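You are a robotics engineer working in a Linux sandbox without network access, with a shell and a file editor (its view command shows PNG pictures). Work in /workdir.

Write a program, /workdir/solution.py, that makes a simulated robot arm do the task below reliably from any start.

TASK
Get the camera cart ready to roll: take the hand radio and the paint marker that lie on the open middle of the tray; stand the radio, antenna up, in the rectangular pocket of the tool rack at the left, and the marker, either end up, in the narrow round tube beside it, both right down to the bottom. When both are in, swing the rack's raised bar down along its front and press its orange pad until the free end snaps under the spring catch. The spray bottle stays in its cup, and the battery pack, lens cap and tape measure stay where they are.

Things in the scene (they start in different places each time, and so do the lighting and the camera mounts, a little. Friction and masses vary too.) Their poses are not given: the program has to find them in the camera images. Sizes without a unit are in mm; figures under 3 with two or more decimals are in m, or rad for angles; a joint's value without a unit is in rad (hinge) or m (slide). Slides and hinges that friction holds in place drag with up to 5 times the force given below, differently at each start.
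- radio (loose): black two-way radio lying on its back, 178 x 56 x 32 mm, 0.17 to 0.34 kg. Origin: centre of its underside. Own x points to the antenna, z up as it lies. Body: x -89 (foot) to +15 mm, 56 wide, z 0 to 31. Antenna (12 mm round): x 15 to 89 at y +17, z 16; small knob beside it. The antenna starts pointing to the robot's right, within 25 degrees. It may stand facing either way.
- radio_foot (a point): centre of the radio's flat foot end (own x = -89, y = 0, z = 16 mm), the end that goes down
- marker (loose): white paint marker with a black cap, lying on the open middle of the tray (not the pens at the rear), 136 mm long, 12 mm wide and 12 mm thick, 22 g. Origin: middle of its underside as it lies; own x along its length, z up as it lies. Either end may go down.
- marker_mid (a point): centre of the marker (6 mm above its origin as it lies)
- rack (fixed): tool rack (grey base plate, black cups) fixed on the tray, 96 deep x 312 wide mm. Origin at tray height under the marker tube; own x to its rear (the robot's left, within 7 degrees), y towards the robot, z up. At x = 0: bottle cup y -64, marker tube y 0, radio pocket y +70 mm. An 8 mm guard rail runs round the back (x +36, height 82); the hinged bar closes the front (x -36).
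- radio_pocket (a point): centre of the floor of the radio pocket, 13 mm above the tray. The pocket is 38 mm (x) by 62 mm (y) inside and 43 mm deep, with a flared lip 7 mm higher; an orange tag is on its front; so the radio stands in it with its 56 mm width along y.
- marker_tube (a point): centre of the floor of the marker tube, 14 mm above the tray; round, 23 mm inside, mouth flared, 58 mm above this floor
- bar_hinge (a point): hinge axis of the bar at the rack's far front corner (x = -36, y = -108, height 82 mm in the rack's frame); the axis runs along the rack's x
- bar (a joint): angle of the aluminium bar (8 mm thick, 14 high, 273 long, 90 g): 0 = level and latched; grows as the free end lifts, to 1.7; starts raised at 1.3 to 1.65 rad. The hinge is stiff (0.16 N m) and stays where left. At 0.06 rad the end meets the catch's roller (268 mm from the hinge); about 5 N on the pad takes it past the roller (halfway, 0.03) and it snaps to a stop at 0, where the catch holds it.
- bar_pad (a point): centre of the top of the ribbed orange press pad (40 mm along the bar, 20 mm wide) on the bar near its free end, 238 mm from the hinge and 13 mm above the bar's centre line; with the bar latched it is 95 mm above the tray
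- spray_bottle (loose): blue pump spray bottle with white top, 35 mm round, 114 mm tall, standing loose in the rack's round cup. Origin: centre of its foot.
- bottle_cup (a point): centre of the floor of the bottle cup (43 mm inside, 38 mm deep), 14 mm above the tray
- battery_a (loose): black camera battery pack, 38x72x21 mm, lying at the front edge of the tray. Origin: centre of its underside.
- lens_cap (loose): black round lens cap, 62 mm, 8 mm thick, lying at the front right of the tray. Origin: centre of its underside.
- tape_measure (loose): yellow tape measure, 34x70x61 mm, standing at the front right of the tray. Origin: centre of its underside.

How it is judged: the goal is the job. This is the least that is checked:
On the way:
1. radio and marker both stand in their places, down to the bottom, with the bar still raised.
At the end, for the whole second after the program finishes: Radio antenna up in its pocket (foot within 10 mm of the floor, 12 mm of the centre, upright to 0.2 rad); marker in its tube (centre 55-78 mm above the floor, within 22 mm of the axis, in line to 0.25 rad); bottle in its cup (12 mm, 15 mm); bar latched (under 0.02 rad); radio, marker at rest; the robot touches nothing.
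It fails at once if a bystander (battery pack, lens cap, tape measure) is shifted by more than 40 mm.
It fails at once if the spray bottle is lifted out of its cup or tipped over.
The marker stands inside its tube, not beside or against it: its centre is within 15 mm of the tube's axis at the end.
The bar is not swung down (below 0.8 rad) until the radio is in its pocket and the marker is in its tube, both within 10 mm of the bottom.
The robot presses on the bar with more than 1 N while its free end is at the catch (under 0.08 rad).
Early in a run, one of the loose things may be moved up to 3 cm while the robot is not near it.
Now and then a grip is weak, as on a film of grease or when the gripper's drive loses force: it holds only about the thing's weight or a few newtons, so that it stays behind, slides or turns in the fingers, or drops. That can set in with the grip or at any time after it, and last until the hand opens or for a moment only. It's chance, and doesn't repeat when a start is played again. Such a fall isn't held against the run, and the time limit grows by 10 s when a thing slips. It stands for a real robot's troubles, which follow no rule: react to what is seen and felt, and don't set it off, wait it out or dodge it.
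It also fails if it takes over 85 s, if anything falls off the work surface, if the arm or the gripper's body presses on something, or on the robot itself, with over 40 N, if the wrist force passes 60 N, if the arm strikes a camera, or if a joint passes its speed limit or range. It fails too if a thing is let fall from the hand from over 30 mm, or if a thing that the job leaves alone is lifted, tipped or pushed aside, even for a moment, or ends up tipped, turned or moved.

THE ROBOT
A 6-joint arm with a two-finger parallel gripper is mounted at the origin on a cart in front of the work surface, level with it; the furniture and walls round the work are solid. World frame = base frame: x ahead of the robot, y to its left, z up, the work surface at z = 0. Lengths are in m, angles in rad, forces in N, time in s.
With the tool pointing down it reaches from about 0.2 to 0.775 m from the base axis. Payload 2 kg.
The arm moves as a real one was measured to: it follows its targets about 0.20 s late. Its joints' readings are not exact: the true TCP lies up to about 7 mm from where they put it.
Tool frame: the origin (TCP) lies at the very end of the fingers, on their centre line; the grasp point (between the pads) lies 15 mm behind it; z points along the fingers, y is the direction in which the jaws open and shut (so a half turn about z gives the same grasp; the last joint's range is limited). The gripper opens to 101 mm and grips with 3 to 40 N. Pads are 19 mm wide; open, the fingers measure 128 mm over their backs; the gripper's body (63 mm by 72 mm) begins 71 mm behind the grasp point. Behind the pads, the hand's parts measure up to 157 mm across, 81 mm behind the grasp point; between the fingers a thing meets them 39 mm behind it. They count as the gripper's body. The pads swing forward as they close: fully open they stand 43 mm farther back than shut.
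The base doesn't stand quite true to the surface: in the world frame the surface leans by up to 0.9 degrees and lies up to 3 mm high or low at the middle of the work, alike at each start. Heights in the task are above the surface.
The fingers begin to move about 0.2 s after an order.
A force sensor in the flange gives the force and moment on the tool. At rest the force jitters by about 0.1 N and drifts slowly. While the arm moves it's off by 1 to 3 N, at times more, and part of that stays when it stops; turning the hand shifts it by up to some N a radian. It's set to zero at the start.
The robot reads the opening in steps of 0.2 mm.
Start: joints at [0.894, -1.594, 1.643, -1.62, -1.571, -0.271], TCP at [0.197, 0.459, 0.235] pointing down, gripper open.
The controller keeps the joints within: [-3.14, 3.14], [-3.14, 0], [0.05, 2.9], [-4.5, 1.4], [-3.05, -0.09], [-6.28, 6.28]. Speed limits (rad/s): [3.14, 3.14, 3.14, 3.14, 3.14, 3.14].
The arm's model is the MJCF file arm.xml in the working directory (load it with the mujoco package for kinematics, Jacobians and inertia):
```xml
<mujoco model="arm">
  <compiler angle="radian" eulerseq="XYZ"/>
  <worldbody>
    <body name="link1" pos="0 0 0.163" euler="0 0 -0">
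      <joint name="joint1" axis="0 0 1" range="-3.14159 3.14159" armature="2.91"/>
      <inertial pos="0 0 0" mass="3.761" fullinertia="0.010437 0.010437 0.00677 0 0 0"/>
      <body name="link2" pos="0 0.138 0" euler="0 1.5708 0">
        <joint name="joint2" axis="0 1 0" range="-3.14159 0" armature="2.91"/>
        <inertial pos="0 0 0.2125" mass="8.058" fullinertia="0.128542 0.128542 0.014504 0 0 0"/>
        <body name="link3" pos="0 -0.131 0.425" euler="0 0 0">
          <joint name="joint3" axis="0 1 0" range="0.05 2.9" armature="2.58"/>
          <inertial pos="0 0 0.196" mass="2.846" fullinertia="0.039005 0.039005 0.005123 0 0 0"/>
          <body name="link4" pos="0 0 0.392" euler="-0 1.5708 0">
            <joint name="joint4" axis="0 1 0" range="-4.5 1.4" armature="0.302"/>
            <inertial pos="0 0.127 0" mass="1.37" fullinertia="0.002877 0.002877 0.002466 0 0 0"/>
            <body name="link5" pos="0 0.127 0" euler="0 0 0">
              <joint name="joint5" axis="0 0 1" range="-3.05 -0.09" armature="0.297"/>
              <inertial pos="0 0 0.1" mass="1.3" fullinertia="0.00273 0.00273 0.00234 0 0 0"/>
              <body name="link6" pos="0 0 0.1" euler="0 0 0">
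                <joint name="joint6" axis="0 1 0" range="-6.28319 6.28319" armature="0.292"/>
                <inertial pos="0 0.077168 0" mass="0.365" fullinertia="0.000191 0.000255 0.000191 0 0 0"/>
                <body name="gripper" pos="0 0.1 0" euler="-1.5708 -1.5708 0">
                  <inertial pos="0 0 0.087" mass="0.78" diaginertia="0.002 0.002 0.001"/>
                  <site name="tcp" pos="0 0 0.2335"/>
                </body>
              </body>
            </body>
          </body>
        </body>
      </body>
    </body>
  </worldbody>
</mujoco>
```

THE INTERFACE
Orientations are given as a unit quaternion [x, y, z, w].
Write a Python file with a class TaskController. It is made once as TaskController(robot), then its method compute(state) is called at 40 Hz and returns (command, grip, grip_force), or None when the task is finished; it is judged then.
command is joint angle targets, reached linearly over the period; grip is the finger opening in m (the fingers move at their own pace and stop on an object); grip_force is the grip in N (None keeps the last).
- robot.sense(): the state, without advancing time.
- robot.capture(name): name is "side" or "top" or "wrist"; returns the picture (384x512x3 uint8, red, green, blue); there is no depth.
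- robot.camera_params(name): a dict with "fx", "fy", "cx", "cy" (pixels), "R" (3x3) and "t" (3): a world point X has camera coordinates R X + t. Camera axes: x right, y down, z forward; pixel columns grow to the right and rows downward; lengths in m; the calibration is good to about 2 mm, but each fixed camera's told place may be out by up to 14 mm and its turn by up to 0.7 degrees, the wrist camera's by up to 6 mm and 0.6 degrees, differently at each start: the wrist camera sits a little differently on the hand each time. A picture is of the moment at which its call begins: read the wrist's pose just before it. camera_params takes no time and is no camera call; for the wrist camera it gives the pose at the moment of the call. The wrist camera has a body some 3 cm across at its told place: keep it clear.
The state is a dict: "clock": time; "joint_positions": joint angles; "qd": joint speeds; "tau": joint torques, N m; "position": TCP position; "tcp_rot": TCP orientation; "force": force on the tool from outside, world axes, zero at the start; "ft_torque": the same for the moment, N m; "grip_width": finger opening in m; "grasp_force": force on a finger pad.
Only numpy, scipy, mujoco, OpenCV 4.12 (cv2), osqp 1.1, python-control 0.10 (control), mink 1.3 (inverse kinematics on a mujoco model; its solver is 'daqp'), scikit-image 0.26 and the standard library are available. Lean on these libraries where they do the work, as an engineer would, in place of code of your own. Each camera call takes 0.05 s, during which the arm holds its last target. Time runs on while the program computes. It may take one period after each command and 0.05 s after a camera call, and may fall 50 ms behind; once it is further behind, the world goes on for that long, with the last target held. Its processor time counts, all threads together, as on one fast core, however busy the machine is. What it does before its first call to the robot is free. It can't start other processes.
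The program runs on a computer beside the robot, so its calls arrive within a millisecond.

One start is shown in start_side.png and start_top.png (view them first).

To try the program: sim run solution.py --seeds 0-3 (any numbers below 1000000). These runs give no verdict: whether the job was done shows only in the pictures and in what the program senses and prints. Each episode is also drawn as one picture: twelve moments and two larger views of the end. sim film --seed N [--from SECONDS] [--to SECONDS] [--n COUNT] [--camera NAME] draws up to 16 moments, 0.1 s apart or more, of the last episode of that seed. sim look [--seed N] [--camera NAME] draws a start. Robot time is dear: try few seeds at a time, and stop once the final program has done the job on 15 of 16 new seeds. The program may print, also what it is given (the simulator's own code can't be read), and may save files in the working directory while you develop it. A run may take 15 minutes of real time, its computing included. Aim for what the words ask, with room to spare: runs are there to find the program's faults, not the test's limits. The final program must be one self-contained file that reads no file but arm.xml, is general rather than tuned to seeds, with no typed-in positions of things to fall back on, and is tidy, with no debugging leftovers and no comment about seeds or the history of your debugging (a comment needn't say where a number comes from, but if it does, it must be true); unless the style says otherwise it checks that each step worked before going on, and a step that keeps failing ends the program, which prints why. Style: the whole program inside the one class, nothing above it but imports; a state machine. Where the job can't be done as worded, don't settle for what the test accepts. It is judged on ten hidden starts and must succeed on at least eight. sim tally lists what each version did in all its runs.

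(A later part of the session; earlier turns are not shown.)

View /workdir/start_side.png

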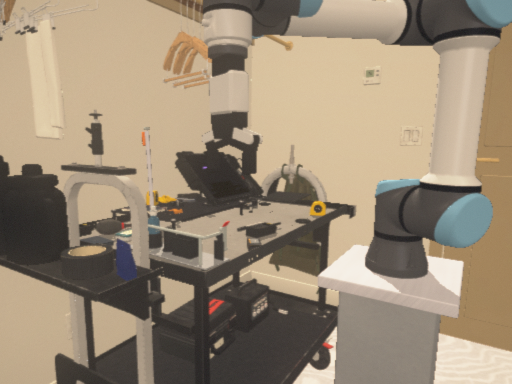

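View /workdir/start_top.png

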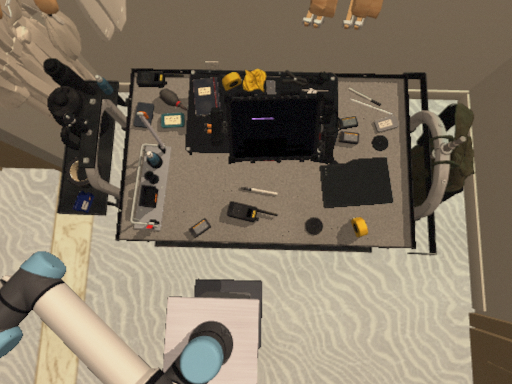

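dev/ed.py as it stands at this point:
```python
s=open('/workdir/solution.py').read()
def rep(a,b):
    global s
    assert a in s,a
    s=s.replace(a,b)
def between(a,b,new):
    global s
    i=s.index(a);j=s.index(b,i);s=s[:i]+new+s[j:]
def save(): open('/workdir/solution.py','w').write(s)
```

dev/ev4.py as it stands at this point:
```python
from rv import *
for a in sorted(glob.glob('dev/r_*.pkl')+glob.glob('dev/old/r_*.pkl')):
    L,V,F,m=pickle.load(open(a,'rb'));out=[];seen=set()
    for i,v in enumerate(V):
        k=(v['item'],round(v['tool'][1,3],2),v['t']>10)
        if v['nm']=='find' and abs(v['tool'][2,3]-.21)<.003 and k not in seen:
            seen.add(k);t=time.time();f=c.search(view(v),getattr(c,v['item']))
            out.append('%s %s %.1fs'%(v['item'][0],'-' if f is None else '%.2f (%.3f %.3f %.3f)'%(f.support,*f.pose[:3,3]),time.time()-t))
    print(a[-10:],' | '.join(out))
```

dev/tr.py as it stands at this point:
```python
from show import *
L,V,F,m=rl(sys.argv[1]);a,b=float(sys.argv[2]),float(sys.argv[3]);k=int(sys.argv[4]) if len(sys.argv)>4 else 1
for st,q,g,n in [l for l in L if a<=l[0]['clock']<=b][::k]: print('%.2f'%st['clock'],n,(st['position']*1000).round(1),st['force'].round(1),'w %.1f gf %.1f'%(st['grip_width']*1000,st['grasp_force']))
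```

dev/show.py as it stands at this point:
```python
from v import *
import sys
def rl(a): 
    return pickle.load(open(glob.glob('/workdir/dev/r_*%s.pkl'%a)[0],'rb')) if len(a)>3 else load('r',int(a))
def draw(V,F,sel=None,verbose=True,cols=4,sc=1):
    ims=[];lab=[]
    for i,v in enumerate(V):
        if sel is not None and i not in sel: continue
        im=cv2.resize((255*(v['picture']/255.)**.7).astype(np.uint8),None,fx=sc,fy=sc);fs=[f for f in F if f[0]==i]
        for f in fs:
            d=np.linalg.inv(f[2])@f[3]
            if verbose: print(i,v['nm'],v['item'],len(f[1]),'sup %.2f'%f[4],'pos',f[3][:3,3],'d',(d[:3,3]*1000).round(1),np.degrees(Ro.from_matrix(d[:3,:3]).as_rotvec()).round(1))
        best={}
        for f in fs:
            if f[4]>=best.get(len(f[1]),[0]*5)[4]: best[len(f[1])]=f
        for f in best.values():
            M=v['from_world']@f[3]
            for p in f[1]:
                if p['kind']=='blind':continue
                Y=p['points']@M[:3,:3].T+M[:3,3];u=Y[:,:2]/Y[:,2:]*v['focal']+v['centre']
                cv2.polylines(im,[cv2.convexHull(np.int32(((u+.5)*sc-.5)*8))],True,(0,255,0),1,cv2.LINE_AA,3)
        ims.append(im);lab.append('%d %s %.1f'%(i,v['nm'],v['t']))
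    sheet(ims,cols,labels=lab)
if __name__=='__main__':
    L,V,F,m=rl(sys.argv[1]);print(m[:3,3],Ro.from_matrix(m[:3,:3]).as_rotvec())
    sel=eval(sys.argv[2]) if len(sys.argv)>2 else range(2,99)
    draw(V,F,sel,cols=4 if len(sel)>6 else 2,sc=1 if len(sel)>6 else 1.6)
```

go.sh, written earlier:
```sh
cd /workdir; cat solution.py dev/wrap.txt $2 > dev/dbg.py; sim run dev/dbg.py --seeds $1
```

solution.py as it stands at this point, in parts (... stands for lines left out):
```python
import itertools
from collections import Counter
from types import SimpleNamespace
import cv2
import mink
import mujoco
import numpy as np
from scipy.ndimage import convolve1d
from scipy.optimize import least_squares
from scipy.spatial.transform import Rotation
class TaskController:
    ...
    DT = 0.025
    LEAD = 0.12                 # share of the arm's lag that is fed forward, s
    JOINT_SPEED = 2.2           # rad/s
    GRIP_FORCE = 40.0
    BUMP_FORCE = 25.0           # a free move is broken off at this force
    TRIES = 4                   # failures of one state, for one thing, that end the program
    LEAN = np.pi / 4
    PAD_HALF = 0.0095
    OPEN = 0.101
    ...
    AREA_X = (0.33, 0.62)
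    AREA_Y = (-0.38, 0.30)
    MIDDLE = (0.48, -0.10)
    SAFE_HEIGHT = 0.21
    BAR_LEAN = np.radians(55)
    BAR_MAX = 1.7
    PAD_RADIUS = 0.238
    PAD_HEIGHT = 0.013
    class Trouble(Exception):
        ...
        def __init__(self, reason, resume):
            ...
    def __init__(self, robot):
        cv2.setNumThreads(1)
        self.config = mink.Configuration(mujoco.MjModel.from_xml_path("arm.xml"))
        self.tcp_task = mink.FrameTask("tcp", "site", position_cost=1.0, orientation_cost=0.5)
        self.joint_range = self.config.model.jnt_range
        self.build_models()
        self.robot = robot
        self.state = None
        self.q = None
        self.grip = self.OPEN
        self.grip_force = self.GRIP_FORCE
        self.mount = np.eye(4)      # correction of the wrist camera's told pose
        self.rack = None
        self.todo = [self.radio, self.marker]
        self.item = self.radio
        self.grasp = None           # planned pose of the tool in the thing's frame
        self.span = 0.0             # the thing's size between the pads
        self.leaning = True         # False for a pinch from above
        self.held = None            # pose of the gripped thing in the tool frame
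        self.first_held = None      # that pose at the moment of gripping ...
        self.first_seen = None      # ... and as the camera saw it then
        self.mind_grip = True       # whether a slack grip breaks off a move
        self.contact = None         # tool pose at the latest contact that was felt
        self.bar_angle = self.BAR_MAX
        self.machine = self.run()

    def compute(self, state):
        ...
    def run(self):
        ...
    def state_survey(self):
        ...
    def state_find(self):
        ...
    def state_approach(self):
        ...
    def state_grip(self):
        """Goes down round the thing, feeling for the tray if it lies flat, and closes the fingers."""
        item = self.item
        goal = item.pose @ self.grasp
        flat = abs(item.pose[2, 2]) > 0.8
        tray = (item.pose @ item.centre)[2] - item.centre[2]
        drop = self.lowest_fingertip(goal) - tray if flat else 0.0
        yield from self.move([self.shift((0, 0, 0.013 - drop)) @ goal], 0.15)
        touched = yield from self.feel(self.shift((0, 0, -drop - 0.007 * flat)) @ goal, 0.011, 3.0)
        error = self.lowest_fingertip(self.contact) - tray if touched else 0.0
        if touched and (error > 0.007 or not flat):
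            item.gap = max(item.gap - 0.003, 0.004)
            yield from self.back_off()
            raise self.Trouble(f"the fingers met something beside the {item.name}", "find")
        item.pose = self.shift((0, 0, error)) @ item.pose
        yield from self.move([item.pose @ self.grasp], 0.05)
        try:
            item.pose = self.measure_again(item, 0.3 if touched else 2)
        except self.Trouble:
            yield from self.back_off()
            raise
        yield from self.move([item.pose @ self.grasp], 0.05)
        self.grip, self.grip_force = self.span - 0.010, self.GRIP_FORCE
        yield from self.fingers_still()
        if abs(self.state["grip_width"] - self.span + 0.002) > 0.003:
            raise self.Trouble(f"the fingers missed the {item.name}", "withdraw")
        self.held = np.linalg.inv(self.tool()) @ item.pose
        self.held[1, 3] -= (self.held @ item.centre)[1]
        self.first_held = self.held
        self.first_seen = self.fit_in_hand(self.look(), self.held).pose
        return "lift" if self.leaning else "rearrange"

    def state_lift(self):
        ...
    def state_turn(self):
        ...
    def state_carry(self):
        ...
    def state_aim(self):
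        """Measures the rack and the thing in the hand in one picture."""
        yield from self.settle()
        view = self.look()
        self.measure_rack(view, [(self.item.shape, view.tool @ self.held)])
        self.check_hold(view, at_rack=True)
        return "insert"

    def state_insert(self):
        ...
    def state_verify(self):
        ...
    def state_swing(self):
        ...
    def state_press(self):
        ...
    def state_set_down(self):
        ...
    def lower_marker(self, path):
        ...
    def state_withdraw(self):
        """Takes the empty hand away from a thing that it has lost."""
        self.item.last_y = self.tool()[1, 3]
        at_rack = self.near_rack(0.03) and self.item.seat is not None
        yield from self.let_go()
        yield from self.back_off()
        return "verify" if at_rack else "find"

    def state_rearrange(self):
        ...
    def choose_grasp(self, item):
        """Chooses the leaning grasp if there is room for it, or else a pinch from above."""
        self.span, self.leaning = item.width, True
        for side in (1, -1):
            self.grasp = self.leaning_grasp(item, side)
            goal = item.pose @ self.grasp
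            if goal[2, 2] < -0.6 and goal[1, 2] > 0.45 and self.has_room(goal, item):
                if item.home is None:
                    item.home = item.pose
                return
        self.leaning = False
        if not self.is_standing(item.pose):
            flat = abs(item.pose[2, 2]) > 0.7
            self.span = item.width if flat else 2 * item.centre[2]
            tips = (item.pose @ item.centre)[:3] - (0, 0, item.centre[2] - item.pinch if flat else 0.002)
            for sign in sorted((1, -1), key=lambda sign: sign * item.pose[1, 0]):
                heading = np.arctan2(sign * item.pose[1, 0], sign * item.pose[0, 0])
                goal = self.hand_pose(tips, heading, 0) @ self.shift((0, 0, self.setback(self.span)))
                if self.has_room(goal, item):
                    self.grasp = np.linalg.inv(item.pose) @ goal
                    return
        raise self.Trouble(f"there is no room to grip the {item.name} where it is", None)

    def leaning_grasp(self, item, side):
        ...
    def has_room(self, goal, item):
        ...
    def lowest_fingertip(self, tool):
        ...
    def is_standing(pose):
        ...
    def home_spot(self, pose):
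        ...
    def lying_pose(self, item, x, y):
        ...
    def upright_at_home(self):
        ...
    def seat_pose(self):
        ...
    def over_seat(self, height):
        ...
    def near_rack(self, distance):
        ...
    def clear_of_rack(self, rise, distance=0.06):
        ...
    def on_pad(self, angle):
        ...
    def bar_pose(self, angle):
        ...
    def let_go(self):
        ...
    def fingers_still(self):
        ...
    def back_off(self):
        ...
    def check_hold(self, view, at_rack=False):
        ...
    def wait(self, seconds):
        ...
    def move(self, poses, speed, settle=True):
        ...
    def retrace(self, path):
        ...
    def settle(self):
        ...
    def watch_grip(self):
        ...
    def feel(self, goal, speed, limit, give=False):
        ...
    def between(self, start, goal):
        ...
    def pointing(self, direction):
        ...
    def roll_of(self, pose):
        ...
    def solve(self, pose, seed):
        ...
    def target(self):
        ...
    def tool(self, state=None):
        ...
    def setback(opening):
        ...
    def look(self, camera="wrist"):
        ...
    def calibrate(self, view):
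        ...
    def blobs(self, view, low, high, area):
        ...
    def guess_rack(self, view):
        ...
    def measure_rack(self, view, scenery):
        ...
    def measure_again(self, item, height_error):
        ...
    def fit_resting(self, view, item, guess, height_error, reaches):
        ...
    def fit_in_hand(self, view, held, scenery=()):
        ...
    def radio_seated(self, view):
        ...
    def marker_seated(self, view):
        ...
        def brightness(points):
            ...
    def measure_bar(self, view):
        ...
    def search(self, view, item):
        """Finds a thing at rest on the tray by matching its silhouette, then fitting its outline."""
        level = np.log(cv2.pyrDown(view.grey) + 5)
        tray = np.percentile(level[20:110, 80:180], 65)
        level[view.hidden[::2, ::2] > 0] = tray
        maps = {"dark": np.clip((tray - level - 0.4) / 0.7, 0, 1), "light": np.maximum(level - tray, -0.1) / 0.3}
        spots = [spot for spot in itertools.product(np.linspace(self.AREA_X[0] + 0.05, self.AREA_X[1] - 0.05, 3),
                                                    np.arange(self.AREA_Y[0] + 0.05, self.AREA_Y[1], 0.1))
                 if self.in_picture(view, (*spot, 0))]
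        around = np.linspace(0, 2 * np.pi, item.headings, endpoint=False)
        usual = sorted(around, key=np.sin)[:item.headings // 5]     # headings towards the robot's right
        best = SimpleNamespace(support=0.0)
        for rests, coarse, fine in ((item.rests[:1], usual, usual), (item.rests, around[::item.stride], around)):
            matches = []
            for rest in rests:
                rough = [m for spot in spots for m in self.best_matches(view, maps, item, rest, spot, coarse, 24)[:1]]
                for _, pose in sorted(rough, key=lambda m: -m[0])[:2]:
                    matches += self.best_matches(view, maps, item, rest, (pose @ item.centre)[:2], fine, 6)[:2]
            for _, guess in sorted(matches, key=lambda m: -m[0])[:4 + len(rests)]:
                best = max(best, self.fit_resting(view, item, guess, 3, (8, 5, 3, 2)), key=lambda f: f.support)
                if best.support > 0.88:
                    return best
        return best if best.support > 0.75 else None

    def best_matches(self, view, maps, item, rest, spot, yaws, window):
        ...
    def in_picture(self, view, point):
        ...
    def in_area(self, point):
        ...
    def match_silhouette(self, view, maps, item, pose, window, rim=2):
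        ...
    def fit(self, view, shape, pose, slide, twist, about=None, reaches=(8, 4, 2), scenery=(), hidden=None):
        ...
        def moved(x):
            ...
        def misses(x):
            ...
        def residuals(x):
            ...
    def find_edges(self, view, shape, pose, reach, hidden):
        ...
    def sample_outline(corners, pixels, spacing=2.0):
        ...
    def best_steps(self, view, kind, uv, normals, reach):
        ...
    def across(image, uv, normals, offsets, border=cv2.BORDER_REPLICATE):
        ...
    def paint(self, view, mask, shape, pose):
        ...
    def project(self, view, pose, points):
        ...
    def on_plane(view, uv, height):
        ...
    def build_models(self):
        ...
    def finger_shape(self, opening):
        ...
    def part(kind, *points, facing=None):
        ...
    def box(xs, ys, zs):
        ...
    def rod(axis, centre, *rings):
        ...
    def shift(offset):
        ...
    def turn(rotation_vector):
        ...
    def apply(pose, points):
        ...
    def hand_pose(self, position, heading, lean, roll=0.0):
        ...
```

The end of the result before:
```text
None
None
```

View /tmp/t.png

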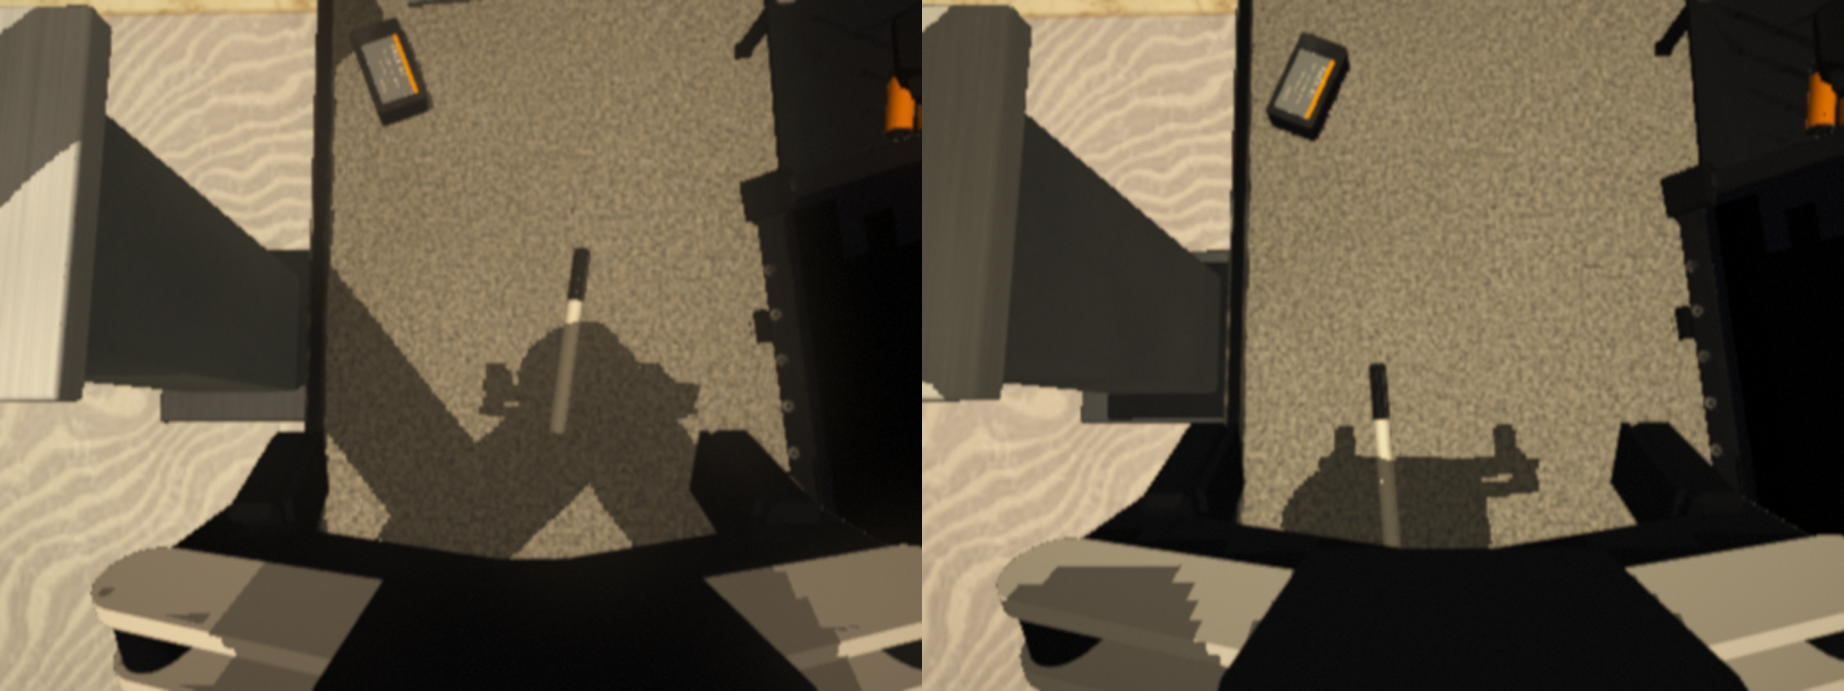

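```bash
cd /workdir/dev; python - <<'E'
from ed import *
between("        tray = np.percentile(level[20","        spots = [spot",'''        level[view.hidden[::2, ::2] > 0] = np.median(level[20:110, 80:180])
        # Contrast with the surroundings, so that a thing is found in shadow too.
        maps = {"dark": np.clip((cv2.morphologyEx(level, cv2.MORPH_BLACKHAT, np.ones((37, 37))) - 0.3) / 0.7, 0, 1.5),
                "light": np.minimum(cv2.morphologyEx(level, cv2.MORPH_TOPHAT, np.ones((7, 7))) / 0.3, 1.5)}
''')
save()
E
OMP_NUM_THREADS=1 python ev4.py
```

```text
905012.pkl r 0.99 (0.539 -0.137 0.001) 0.3s
080549.pkl 
447971.pkl r 0.99 (0.539 -0.137 0.000) 0.3s | m 0.99 (0.452 -0.112 -0.000) 0.4s
667805.pkl r 1.00 (0.447 -0.222 -0.001) 0.3s | r 1.00 (0.437 -0.241 -0.000) 0.3s | m 1.00 (0.537 -0.122 0.000) 0.3s
681214.pkl r 0.96 (0.553 -0.207 0.001) 0.3s | m 1.00 (0.444 -0.104 -0.000) 0.4s | m - 1.5s | m - 1.6s
789399.pkl r 0.99 (0.557 -0.111 -0.001) 0.3s | m 0.98 (0.439 -0.096 -0.000) 0.4s
859675.pkl r 0.93 (0.538 -0.148 -0.001) 0.3s | m 1.00 (0.449 -0.211 0.001) 0.4s | m 0.99 (0.447 -0.211 -0.000) 0.4s
861794.pkl r 1.00 (0.452 -0.155 -0.002) 0.3s | m 1.00 (0.538 -0.122 -0.000) 0.4s
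862567.pkl r 1.00 (0.531 -0.097 -0.000) 0.4s | m 1.00 (0.449 -0.210 0.001) 0.4s
473645.pkl r 1.00 (0.451 -0.166 -0.002) 0.3s
480018.pkl r 0.99 (0.552 -0.195 0.001) 0.3s
488722.pkl r 1.00 (0.444 -0.100 -0.002) 0.3s | r 1.00 (0.444 -0.100 -0.002) 0.3s
499176.pkl r 0.99 (0.518 -0.096 0.002) 0.4s | r 0.99 (0.518 -0.096 0.002) 0.3s
565842.pkl r 1.00 (0.460 -0.165 -0.002) 0.3s
587779.pkl r 1.00 (0.471 -0.104 -0.002) 0.3s | r 1.00 (0.471 -0.104 -0.002) 0.3s
601611.pkl r 1.00 (0.452 -0.096 -0.000) 0.3s
603966.pkl r 0.94 (0.445 -0.151 0.001) 0.3s | r 0.97 (0.445 -0.151 0.001) 0.3s
913267.pkl r 1.00 (0.444 -0.100 -0.002) 0.3s | m 0.99 (0.526 -0.116 -0.000) 0.3s
122528.pkl r 0.99 (0.518 -0.096 0.002) 0.3s | m 0.93 (0.440 -0.167 0.000) 0.4s
124112.pkl r 0.99 (0.552 -0.195 0.001) 0.3s | m 0.97 (0.441 -0.163 0.000) 0.4s
227678.pkl r 1.00 (0.451 -0.166 -0.002) 0.4s | r 1.00 (0.448 -0.168 -0.001) 0.4s | m 0.93 (0.561 -0.159 -0.000) 0.4s
466969.pkl r 1.00 (0.452 -0.096 -0.000) 0.4s | m 0.94 (0.549 -0.187 0.001) 0.3s
470184.pkl r 1.00 (0.460 -0.165 -0.002) 0.3s | m 0.99 (0.545 -0.189 -0.000) 0.4s
491850.pkl r 0.94 (0.445 -0.151 0.001) 0.3s | m 0.98 (0.526 -0.123 0.000) 0.4s | m 0.97 (0.524 -0.122 -0.001) 0.4s
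538490.pkl r 1.00 (0.471 -0.104 -0.002) 0.3s | m 0.97 (0.533 -0.192 0.000) 0.4s
136373.pkl r 1.00 (0.451 -0.166 -0.000) 0.3s | m 0.92 (0.561 -0.159 0.000) 0.4s | m 0.96 (0.554 -0.037 0.001) 1.5s
443947.pkl r 0.99 (0.552 -0.195 0.002) 0.3s | r 1.00 (0.531 -0.090 0.035) 3.8s | m 0.92 (0.441 -0.163 0.000) 0.4s
196366.pkl r 1.00 (0.460 -0.165 -0.000) 0.3s | r 1.00 (0.467 -0.133 0.089) 3.7s | r 1.00 (0.466 -0.134 0.090) 3.8s | r - 3.8s
```

```bash
cd /workdir/dev; . ./fn.sh; mv r_*.pkl old; sed -i "s/'TMAX',104/'TMAX',84/" wrap.txt; inj 11 "[('radio','turn',1.25,'open',1.0),('marker','insert',.3,'open',.4)]"; inj 13 "[('radio','turn',0.75,'open',.6)]"; inj 9 "[('radio','aim',0.05,'open',.4),('marker','turn',1.0,'open',.06)]"
```

```text
seed 11: ran (14.46 s, 0.06 s of it while the program computed)
  peaks (forces smoothed over 0.04 s; joint_speed as a share of its limit): {'wrist_N': 14.75, 'joint_speed': 0.72}
  printed:
    inject ('radio', 'turn', 1.25, 'open', 1.0) 10.0
    10.0 s, turn: the grip on the radio has gone weak
    13.1 s, approach: there is no room to grip the radio where it is
    Stopped in step 'approach': there is no room to grip the radio where it is
    survey 0.0, find 2.0, approach 3.4, grip 4.5, lift 8.1, turn 8.7, set_down 10.0, approach 12.7
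    /workdir/dev/r_1799222605032.pkl
seed 11 drawn, picture: /workdir/pics/film_33_11.png
1 run
seed 13: ran (54.08 s)
  peaks (forces smoothed over 0.04 s; joint_speed as a share of its limit): {'wrist_N': 12.93, 'joint_speed': 0.7}
  printed:
    inject ('radio', 'turn', 0.75, 'open', 0.6) 9.4
    9.5 s, turn: the grip on the radio has gone weak
    10.3 s, set_down: the radio has slipped out of the fingers
    Done: radio and marker are in the rack and the bar is latched.
    survey 0.0, find 1.9, approach 3.4, grip 4.5, lift 8.1, turn 8.7, set_down 9.5, withdraw 10.3, find 11.7, approach 12.7, grip 13.9, lift 17.6, turn 18.2, carry 20.5, aim 22.4, insert 22.6, verify 26.1, find 27.0, approach 29.6, grip 30.7, lift 34.1, turn 34.8, carry 37.0, aim 39.5, insert 39.6, verify 43.3, swing 43.8, press 49.2
    /workdir/dev/r_1799222836107.pkl
seed 13 drawn, picture: /workdir/pics/film_34_13.png
1 run
seed 9: ran (84.63 s, 0.35 s of it while the program computed)
  peaks (forces smoothed over 0.04 s; joint_speed as a share of its limit): {'wrist_N': 28.47, 'joint_speed': 0.7}
  printed:
    8.5 s, lift: the grip on the radio has gone weak
    inject ('radio', 'aim', 0.05, 'open', 0.4) 18.7
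    18.8 s, aim: the radio has slipped in the fingers
    19.4 s, set_down: the radio has slipped out of the fingers
    29.3 s, lift: the grip on the marker has gone weak
    35.1 s, lift: the grip on the marker has gone weak
    inject ('marker', 'turn', 1.0, 'open', 0.06) 43.4
    43.4 s, turn: the grip on the marker has gone weak
    43.7 s, set_down: the marker has slipped out of the fingers
    Done: radio and marker are in the rack and the bar is latched.
    survey 0.0, find 2.1, approach 3.4, grip 4.6, lift 8.3, set_down 8.5, approach 10.3, grip 10.6, lift 14.2, turn 14.8, carry 16.9, aim 18.7, set_down 18.8, withdraw 19.4, verify 20.8, find 22.1, approach 24.6, grip 25.6, lift 29.2, set_down 29.3, approach 30.9, grip 31.3, lift 34.9, set_down 35.1, approach 37.8, grip 38.1, lift 41.7, turn 42.4, set_down 43.4, withdraw 43.7, find 45.1, approach 46.2, grip 49.5, rearrange 53.0, find 57.6, approach 60.0, grip 61.1, lift 64.6, turn 65.2, carry 67.5, aim 70.0, insert 70.1, verify 73.7, swing 74.2, press 79.7
    /workdir/dev/r_1799223244545.pkl
seed 9 drawn, picture: /workdir/pics/film_35_9.png
1 run
```

```bash
cd /workdir/dev; python tr.py 244545 8.2 9.2 2;echo;  python tr.py 244545 29.1 30 2; echo; python tr.py 244545 34.8 36 2; echo; python tr.py 244545 18.6 20.8 4;  python show.py 244545 "[12,13,14,15,25,26,27,28,29,30,31,32]" | grep -v "sup 0.[01]"; sim tally | tail -4
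```

View /tmp/t.png

```text
8.20 grip [528.3 -69.4   6.6] [-0.3 -0.3 -1.3] w 58.5 gf 0.0
8.25 grip [528.5 -69.4   6.9] [-1.7 -1.3 16.4] w 53.4 gf 38.9
8.30 grip [528.6 -69.4   7. ] [-0.6 -0.7  6.2] w 53.4 gf 39.0
8.35 lift [528.6 -69.4   7. ] [-1.  -1.   6.4] w 53.4 gf 39.0
8.45 lift [528.6 -69.4   7. ] [-0.4 -0.6  5.8] w 53.4 gf 39.1
8.50 set_down [528.4 -69.4   6.8] [ 0.3 -0.3  1.1] w 54.5 gf 9.4
8.55 set_down [528.3 -69.3   7. ] [ 0.1 -1.1 -0.7] w 54.7 gf 6.9
8.60 set_down [528.3 -69.4   7.5] [-0.2  0.  -0.2] w 54.7 gf 5.9
8.65 set_down [528.3 -69.3   8. ] [-0.7  0.1 -0.4] w 54.7 gf 5.2
8.70 set_down [528.3 -69.4   8.1] [-0.5 -0.3 -0.3] w 54.5 gf 6.2
8.75 set_down [528.3 -69.4   7.9] [-0.8 -0.4  1.1] w 54.5 gf 6.6
8.80 set_down [528.3 -69.3   7.5] [-0.8 -0.2  1.4] w 54.5 gf 7.3
8.85 set_down [528.3 -69.3   6.9] [-0.3 -0.2  1.3] w 54.5 gf 8.1
8.90 set_down [528.4 -69.3   6.4] [ 0.6 -0.3  0.9] w 54.7 gf 6.7
8.95 set_down [528.3 -69.3   5.9] [-0.2 -0.3  0. ] w 54.7 gf 6.7
9.00 set_down [528.3 -69.3   5.6] [ 0.3 -0.5  0.3] w 54.9 gf 6.6
9.05 set_down [528.3 -69.3   5.4] [ 0.3 -0.9 -0.2] w 54.9 gf 6.6
9.10 set_down [528.4 -69.3   5.3] [-0.1 -0.5  0.3] w 54.9 gf 6.5
9.15 set_down [528.3 -69.3   5.2] [ 0.1 -0.6  0.4] w 54.9 gf 6.5
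9.20 set_down [528.3 -69.3   5.2] [-0.2 -0.5 -0.3] w 57.0 gf 0.0

29.10 grip [ 437.5 -175.8    9.5] [-0.6 -0.2  4.9] w 8.6 gf 34.8
29.15 grip [ 437.5 -175.8    9.5] [-0.2 -0.3  4.6] w 8.6 gf 34.8
29.20 lift [ 437.5 -175.8    9.5] [-0.3 -0.1  4.6] w 8.6 gf 34.8
29.30 lift [ 437.5 -175.9    9.5] [ 0.  -0.3  0.1] w 10.1 gf 13.4
29.35 set_down [ 437.4 -175.8    9.3] [-0.2  0.2 -0.6] w 10.8 gf 3.4
29.40 set_down [ 437.4 -175.8    9.5] [ 0.3  0.3 -0.9] w 10.8 gf 3.1
29.45 set_down [ 437.4 -175.9    9.5] [ 0.1  0.4 -1. ] w 10.8 gf 3.0
29.50 set_down [ 437.4 -175.9    9.4] [-0.3  0.2 -0.3] w 10.8 gf 2.9
29.55 set_down [ 437.4 -175.8    9. ] [-0.6 -0.4 -0.1] w 10.8 gf 2.9
29.60 set_down [ 437.4 -175.8    8.6] [ 0.3 -1.   0.4] w 10.8 gf 3.0
29.65 set_down [ 437.4 -175.8    8.2] [ 0.1 -0.4  0.4] w 10.8 gf 2.9
29.70 set_down [ 437.4 -175.8    8. ] [ 0.  -0.4  0. ] w 10.8 gf 2.9
29.75 set_down [ 437.4 -175.8    7.9] [-0.5 -0.1  0.9] w 10.8 gf 3.0
29.80 set_down [ 437.4 -175.8    7.7] [-0.3 -0.   1.1] w 10.8 gf 3.0
29.85 set_down [ 437.4 -175.8    7.7] [-0.3 -0.1  1.4] w 10.8 gf 3.0
29.90 set_down [ 437.4 -175.8    7.7] [-0.8  0.3  0.7] w 12.9 gf 0.3
29.95 set_down [ 437.4 -175.8    7.6] [-0.2  0.   0. ] w 19.0 gf 0.0
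30.00 set_down [ 437.4 -175.8    7.6] [-0.3 -0.1  0.1] w 25.5 gf 0.0

34.80 grip [ 437.8 -175.9    9.6] [-0.4 -0.4  4.2] w 8.6 gf 34.8
34.85 grip [ 437.7 -176.     9.6] [-0.2 -0.4  4.1] w 8.6 gf 34.8
34.95 lift [ 437.7 -176.     9.6] [-0.2 -0.6  4.1] w 8.6 gf 34.8
35.00 lift [ 437.8 -176.     9.6] [-0.1 -0.6  4.1] w 8.6 gf 34.8
35.05 lift [ 437.7 -175.9    9.7] [ 0.5 -0.3  1. ] w 8.6 gf 34.6
35.10 set_down [ 437.6 -175.9   10.2] [-0.5  0.1 -2.1] w 10.6 gf 5.2
35.15 set_down [ 437.5 -175.8   12.6] [-0.8 -0.3 -1.3] w 10.8 gf 2.5
35.20 set_down [ 437.6 -175.9   16.4] [-1.6 -0.6 -0.7] w 10.8 gf 2.2
35.25 set_down [ 437.7 -176.    19.6] [ 0.1  0.8 -0. ] w 10.8 gf 2.1
35.30 set_down [ 437.8 -176.1   21.6] [ 0.1  0.5 -0.6] w 10.8 gf 2.1
35.35 set_down [ 437.7 -176.    22.7] [-0.7  0.2 -1. ] w 10.8 gf 2.0
35.40 set_down [ 437.7 -176.    23.1] [-0.7  0.1 -1.1] w 10.8 gf 2.0
35.45 set_down [ 437.7 -176.    23. ] [-0.9  0.4 -1.4] w 10.8 gf 2.0
35.50 set_down [ 437.7 -176.    22.7] [-1.   0.3 -1.4] w 10.8 gf 2.0
35.55 set_down [ 437.7 -176.    22.2] [-0.9  0.1 -1.6] w 10.8 gf 2.0
35.60 set_down [ 437.6 -176.    21.6] [-0.8  0.2 -0.8] w 10.8 gf 2.0
35.65 set_down [ 437.6 -175.9   20.9] [-0.4  0.1 -0.8] w 10.8 gf 2.0
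35.70 set_down [ 437.6 -175.9   20.1] [-0.   0.7 -0.7] w 10.8 gf 1.9
35.75 set_down [ 437.6 -175.9   19.4] [-0.3  0.3 -1. ] w 10.8 gf 1.9
35.80 set_down [ 437.6 -176.    18.6] [-0.3  0.4 -0. ] w 10.8 gf 1.9
35.85 set_down [ 437.6 -175.9   17.8] [-0.5  0.5 -0.6] w 10.8 gf 1.9
35.90 set_down [ 437.6 -176.    17. ] [-0.6  0.7 -0.5] w 10.8 gf 1.8
35.95 set_down [ 437.7 -176.    16.3] [-1.2  0.8 -0.3] w 10.8 gf 1.8
36.00 set_down [ 437.6 -175.9   15.4] [-1.1  0.5 -0.7] w 10.8 gf 1.8

18.60 carry [514.  208.7 137.8] [-4.2  1.2 -3.4] w 53.2 gf 41.0
18.70 aim [513.8 211.6 137.7] [-4.4 -0.3 -3.9] w 53.2 gf 40.9
18.80 aim [514.  211.2 137.7] [-4.4 -0.5 -3.1] w 55.1 gf 3.9
18.95 set_down [514.1 210.8 137.7] [-4.5 -0.3 -0.5] w 57.0 gf 0.0
19.05 set_down [514.2 210.7 138.3] [-4.8 -1.2 -0.9] w 59.1 gf 0.0
19.15 set_down [514.1 210.6 143.7] [-5.9 -0.9 -1.6] w 59.1 gf 0.0
19.25 set_down [514.5 207.7 156.9] [-5.5 -0.1 -1.9] w 59.1 gf 0.0
19.35 set_down [515.7 195.3 166.7] [-4.7  2.3  0.7] w 57.0 gf 0.0
19.45 withdraw [517.2 174.9 168.5] [-4.   1.2  0.3] w 45.4 gf 0.0
19.55 withdraw [518.6 154.9 168.5] [-5.6 -1.7 -1. ] w 45.0 gf 0.0
19.65 withdraw [519.  144.4 168.3] [-4.7 -1.3 -0.7] w 47.1 gf 0.0
19.75 withdraw [519.1 140.1 168.3] [-4.5 -0.4 -0.1] w 59.5 gf 0.0
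19.85 withdraw [519.1 138.5 168.3] [-4.5 -0.2 -0.9] w 70.7 gf 0.0
19.95 withdraw [519.1 137.9 168.3] [-4.6 -0.4 -1.4] w 71.1 gf 0.0
20.05 withdraw [519.1 137.7 168.3] [-4.6  0.3 -1.5] w 71.1 gf 0.0
20.15 withdraw [519.  137.2 168.8] [-4.5  0.8 -2.1] w 71.1 gf 0.0
20.25 withdraw [519.2 132.2 173.7] [-4.9  0.7 -2.2] w 71.1 gf 0.0
20.35 withdraw [520.1 120.1 185.9] [-4.6  0.8 -1.9] w 71.1 gf 0.0
20.45 withdraw [521.2 106.1 199.9] [-3.2 -0.6  0. ] w 71.1 gf 0.0
20.55 withdraw [521.8  96.7 209.3] [-4.8 -0.9  0. ] w 71.1 gf 0.0
20.65 withdraw [521.8  94.6 211.4] [-3.8  0.1 -0.9] w 71.1 gf 0.0
20.75 withdraw [521.6  94.9 211.2] [-3.8 -0.  -1.1] w 71.1 gf 0.0
[ 0.0018  0.0009 -0.0002] [-0.0004  0.0018  0.0012]
12 aim radio 9 sup 1.00 pos [0.5904 0.2045 0.0035] d [-0.9 -3.1 -0.5] [-0.3  0.2 -0.4]
12 aim radio 4 sup 0.29 pos [0.5123 0.2169 0.1695] d [2.5 0.5 0.6] [ 0.1 -2.4  0.2]
12 aim radio 4 sup 0.91 pos [0.5127 0.2152 0.1648] d [3.8 0.4 2.3] [ 0.2 -4.8 -0. ]
12 aim radio 4 sup 0.20 pos [0.5125 0.217  0.1572] d [2.1 0.5 0.3] [ 0.1 -2.8  0.2]
13 verify radio 4 sup 0.78 pos [0.5121 0.2097 0.1015] d [-4.1  2.7  0.8] [-0.4 -0.7  2.5]
14 find marker 2 sup 1.00 pos [ 0.4391 -0.1675  0.0003] d [ 0.4 -1.8  0.3] [ 0.   0.  -2.2]
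15 approach marker 2 sup 0.92 pos [ 0.4377 -0.1675  0.0007] d [-0.  -1.4  0.3] [ 0.   0.  -0.2]
25 find marker 2 sup 0.99 pos [ 0.4244 -0.1358  0.0002] d [0.6 0.4 0.2] [0.  0.  0.3]
26 approach marker 2 sup 0.94 pos [ 0.4244 -0.1365  0.0003] d [0.2 0.7 0.1] [-0.   0.   1.4]
27 grip marker 2 sup 0.89 pos [ 0.4238 -0.1365  0.0023] d [ 0.6 -0.1 -0. ] [-0. -0.  0.]
28 grip marker 2 sup 0.31 pos [ 0.4236 -0.1361  0.0019] d [ 0.1 -0.8 -0.4] [-0.   0.6  0.4]
29 find marker 2 sup 0.95 pos [ 0.4402 -0.1661  0.0003] d [ 1.7 -0.7  0.3] [ 0.   0.  -2.1]
30 approach marker 2 sup 0.92 pos [ 0.439  -0.1664  0.0004] d [ 0.3 -1.2  0.1] [-0.   0.  -0.4]
31 grip marker 2 sup 0.86 pos [ 0.4386 -0.1675  0.0015] d [ 1.1 -0.4  0. ] [-0.   0.1 -0.2]
32 grip marker 2 sup 0.89 pos [ 0.4387 -0.1675  0.0018] d [-0.  -0.1  0.3] [0.  0.4 0. ]
version 12, dev/dbg.py: 1 runs, on seeds 11; peak wrist force 15 N, highest fall 0 mm, largest shift of a thing to be left alone 0 mm
version 13, dev/dbg.py: 1 runs, on seeds 13; peak wrist force 13 N, highest fall 37 mm, largest shift of a thing to be left alone 0 mm
version 14, dev/dbg.py: 1 runs, on seeds 9; peak wrist force 28 N, highest fall 23 mm, largest shift of a thing to be left alone 0 mm
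The program as it stands hasn't run.
```

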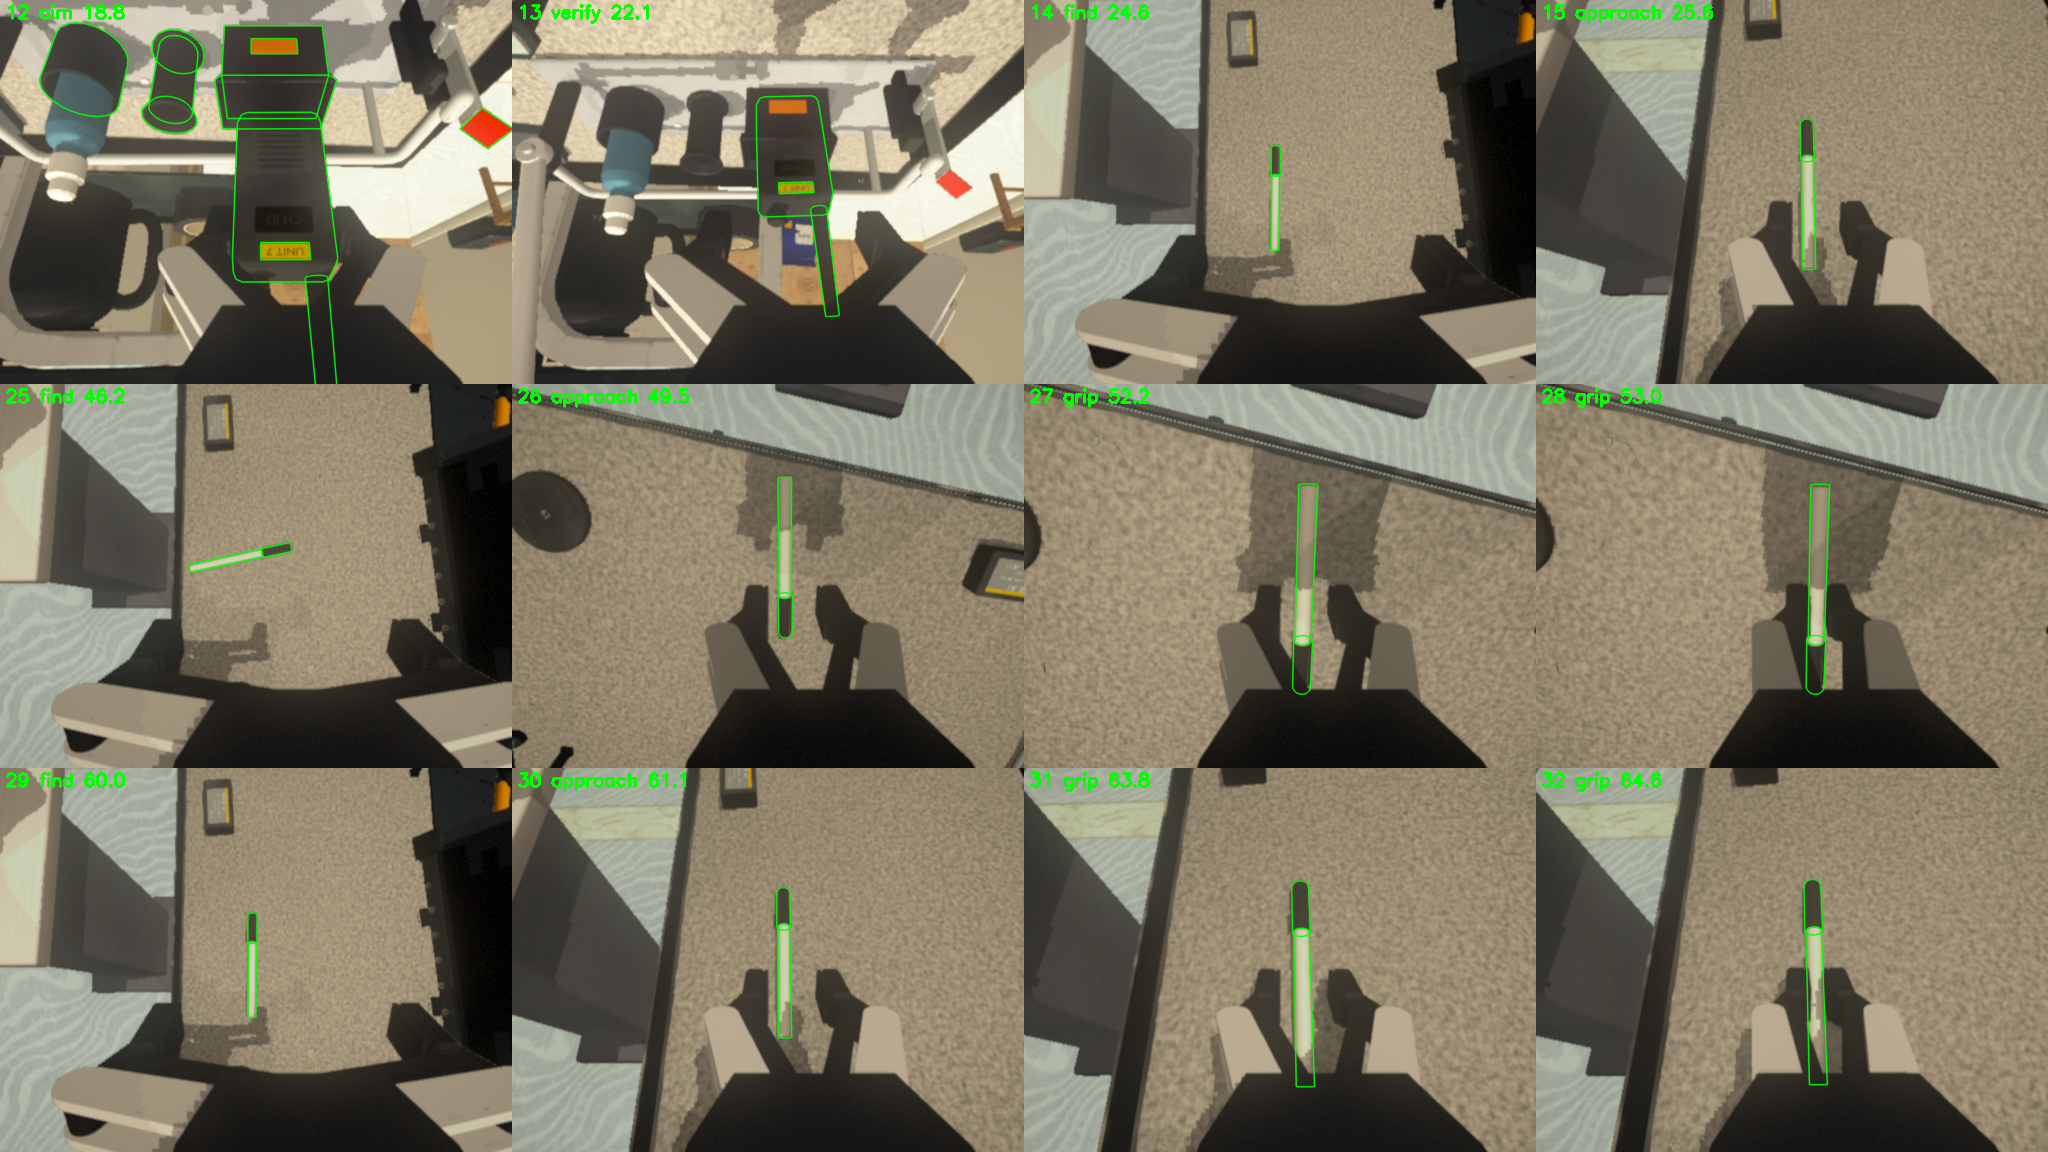

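```bash
cd /workdir/dev; python - <<'E'
from ed import *
rep("goal[2, 2] < -0.6 and goal[1, 2] > 0.45","goal[2, 2] < -0.45 and goal[1, 2] > 0.45")
rep("for sign in sorted((1, -1), key=lambda sign: sign * item.pose[1, 0]):","for sign in (-1, 1):")
rep('''        at_rack = self.near_rack(0.03) and self.item.seat is not None
''','''        at_rack = self.item.seat is not None and (self.aimed or self.near_rack(0.03))
''')
rep('''in one picture."""
        yield from self.settle()
''','''in one picture."""
        self.aimed = True
        yield from self.settle()
''')
rep("        self.first_held = self.held\n","        self.first_held, self.aimed = self.held, False\n")
rep("        self.contact = None ","        self.aimed = False          # whether this grip has brought the thing over its place\n        self.contact = None ")
save()
E
cat > inj3.txt <<'E'
_B5=TaskController
class TaskController(_B5):
    def state_carry(s):
        if not hasattr(s,'did'):
            s.did=1; P=s.shift((s.tool()@s.held@s.item.foot)[:3]); sg=1 if P[0,3]<.49 else -1
            yield from s.move([P@s.turn((0,-.75,0))@np.linalg.inv(P)@s.target()],.1)
            yield from s.feel(s.shift((0,0,-.03))@s.target(),.02,4.)
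            s.held=None; s.grip=.1; yield from s.wait(.6); yield from s.back_off(); return 'find'
        return (yield from super().state_carry())
E
. ./fn.sh; inj 11 "[('radio','turn',1.25,'open',1.0),('marker','insert',.3,'open',.4)]"; sh go.sh 8 dev/inj3.txt
```

```text
seed 11: ran (85.38 s, 0.78 s of it while the program computed)
  peaks (forces smoothed over 0.04 s; joint_speed as a share of its limit): {'wrist_N': 21.42, 'joint_speed': 0.72}
  printed:
    inject ('radio', 'turn', 1.25, 'open', 1.0) 10.0
    10.0 s, turn: the grip on the radio has gone weak
    20.1 s, aim: the radio has slipped in the fingers
    25.9 s, approach: the radio is not where it was
    33.7 s, lift: the grip on the radio has gone weak
    inject ('marker', 'insert', 0.3, 'open', 0.4) 63.2
    64.5 s, insert: the marker caught 55 mm above the floor
    64.6 s, aim: the marker has slipped in the fingers
    74.8 s, approach: the marker is not where it was
    survey 0.0, find 2.0, approach 3.4, grip 4.5, lift 8.1, turn 8.7, set_down 10.0, approach 12.7, grip 13.1, lift 16.4, turn 17.1, carry 17.7, aim 19.9, set_down 20.1, approach 25.6, find 25.9, approach 28.1, grip 29.9, lift 33.5, set_down 33.7, approach 36.4, grip 36.7, lift 40.5, turn 41.1, carry 43.4, aim 45.5, insert 45.7, verify 49.2, find 50.1, approach 52.6, grip 53.8, lift 57.3, turn 58.0, carry 60.2, aim 62.7, insert 62.9, aim 64.5, set_down 64.6, approach 74.4, find 74.8, approach 75.7, grip 76.8, lift 80.2, turn 80.9, carry 83.2
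    /workdir/dev/r_1799223756058.pkl
seed 11 drawn, picture: /workdir/pics/film_36_11.png
1 run
seed 8: ran (68.48 s, 0.7 s of it while the program computed)
  peaks (forces smoothed over 0.04 s; joint_speed as a share of its limit): {'wrist_N': 14.64, 'joint_speed': 0.71}
  printed:
    Done: radio and marker are in the rack and the bar is latched.
    survey 0.0, find 2.0, approach 3.4, grip 4.5, lift 8.0, turn 8.6, carry 10.8, find 14.2, approach 16.0, grip 17.9, rearrange 21.1, find 25.9, approach 27.5, grip 28.6, lift 32.1, turn 32.8, carry 34.9, aim 37.2, insert 37.4, verify 40.9, find 41.7, approach 44.2, grip 45.3, lift 48.6, turn 49.3, carry 51.5, aim 54.1, insert 54.2, verify 57.8, swing 58.4, press 63.7
    /workdir/dev/r_1799224101056.pkl
seed 8 drawn, picture: /workdir/pics/film_37_8.png
1 run
```

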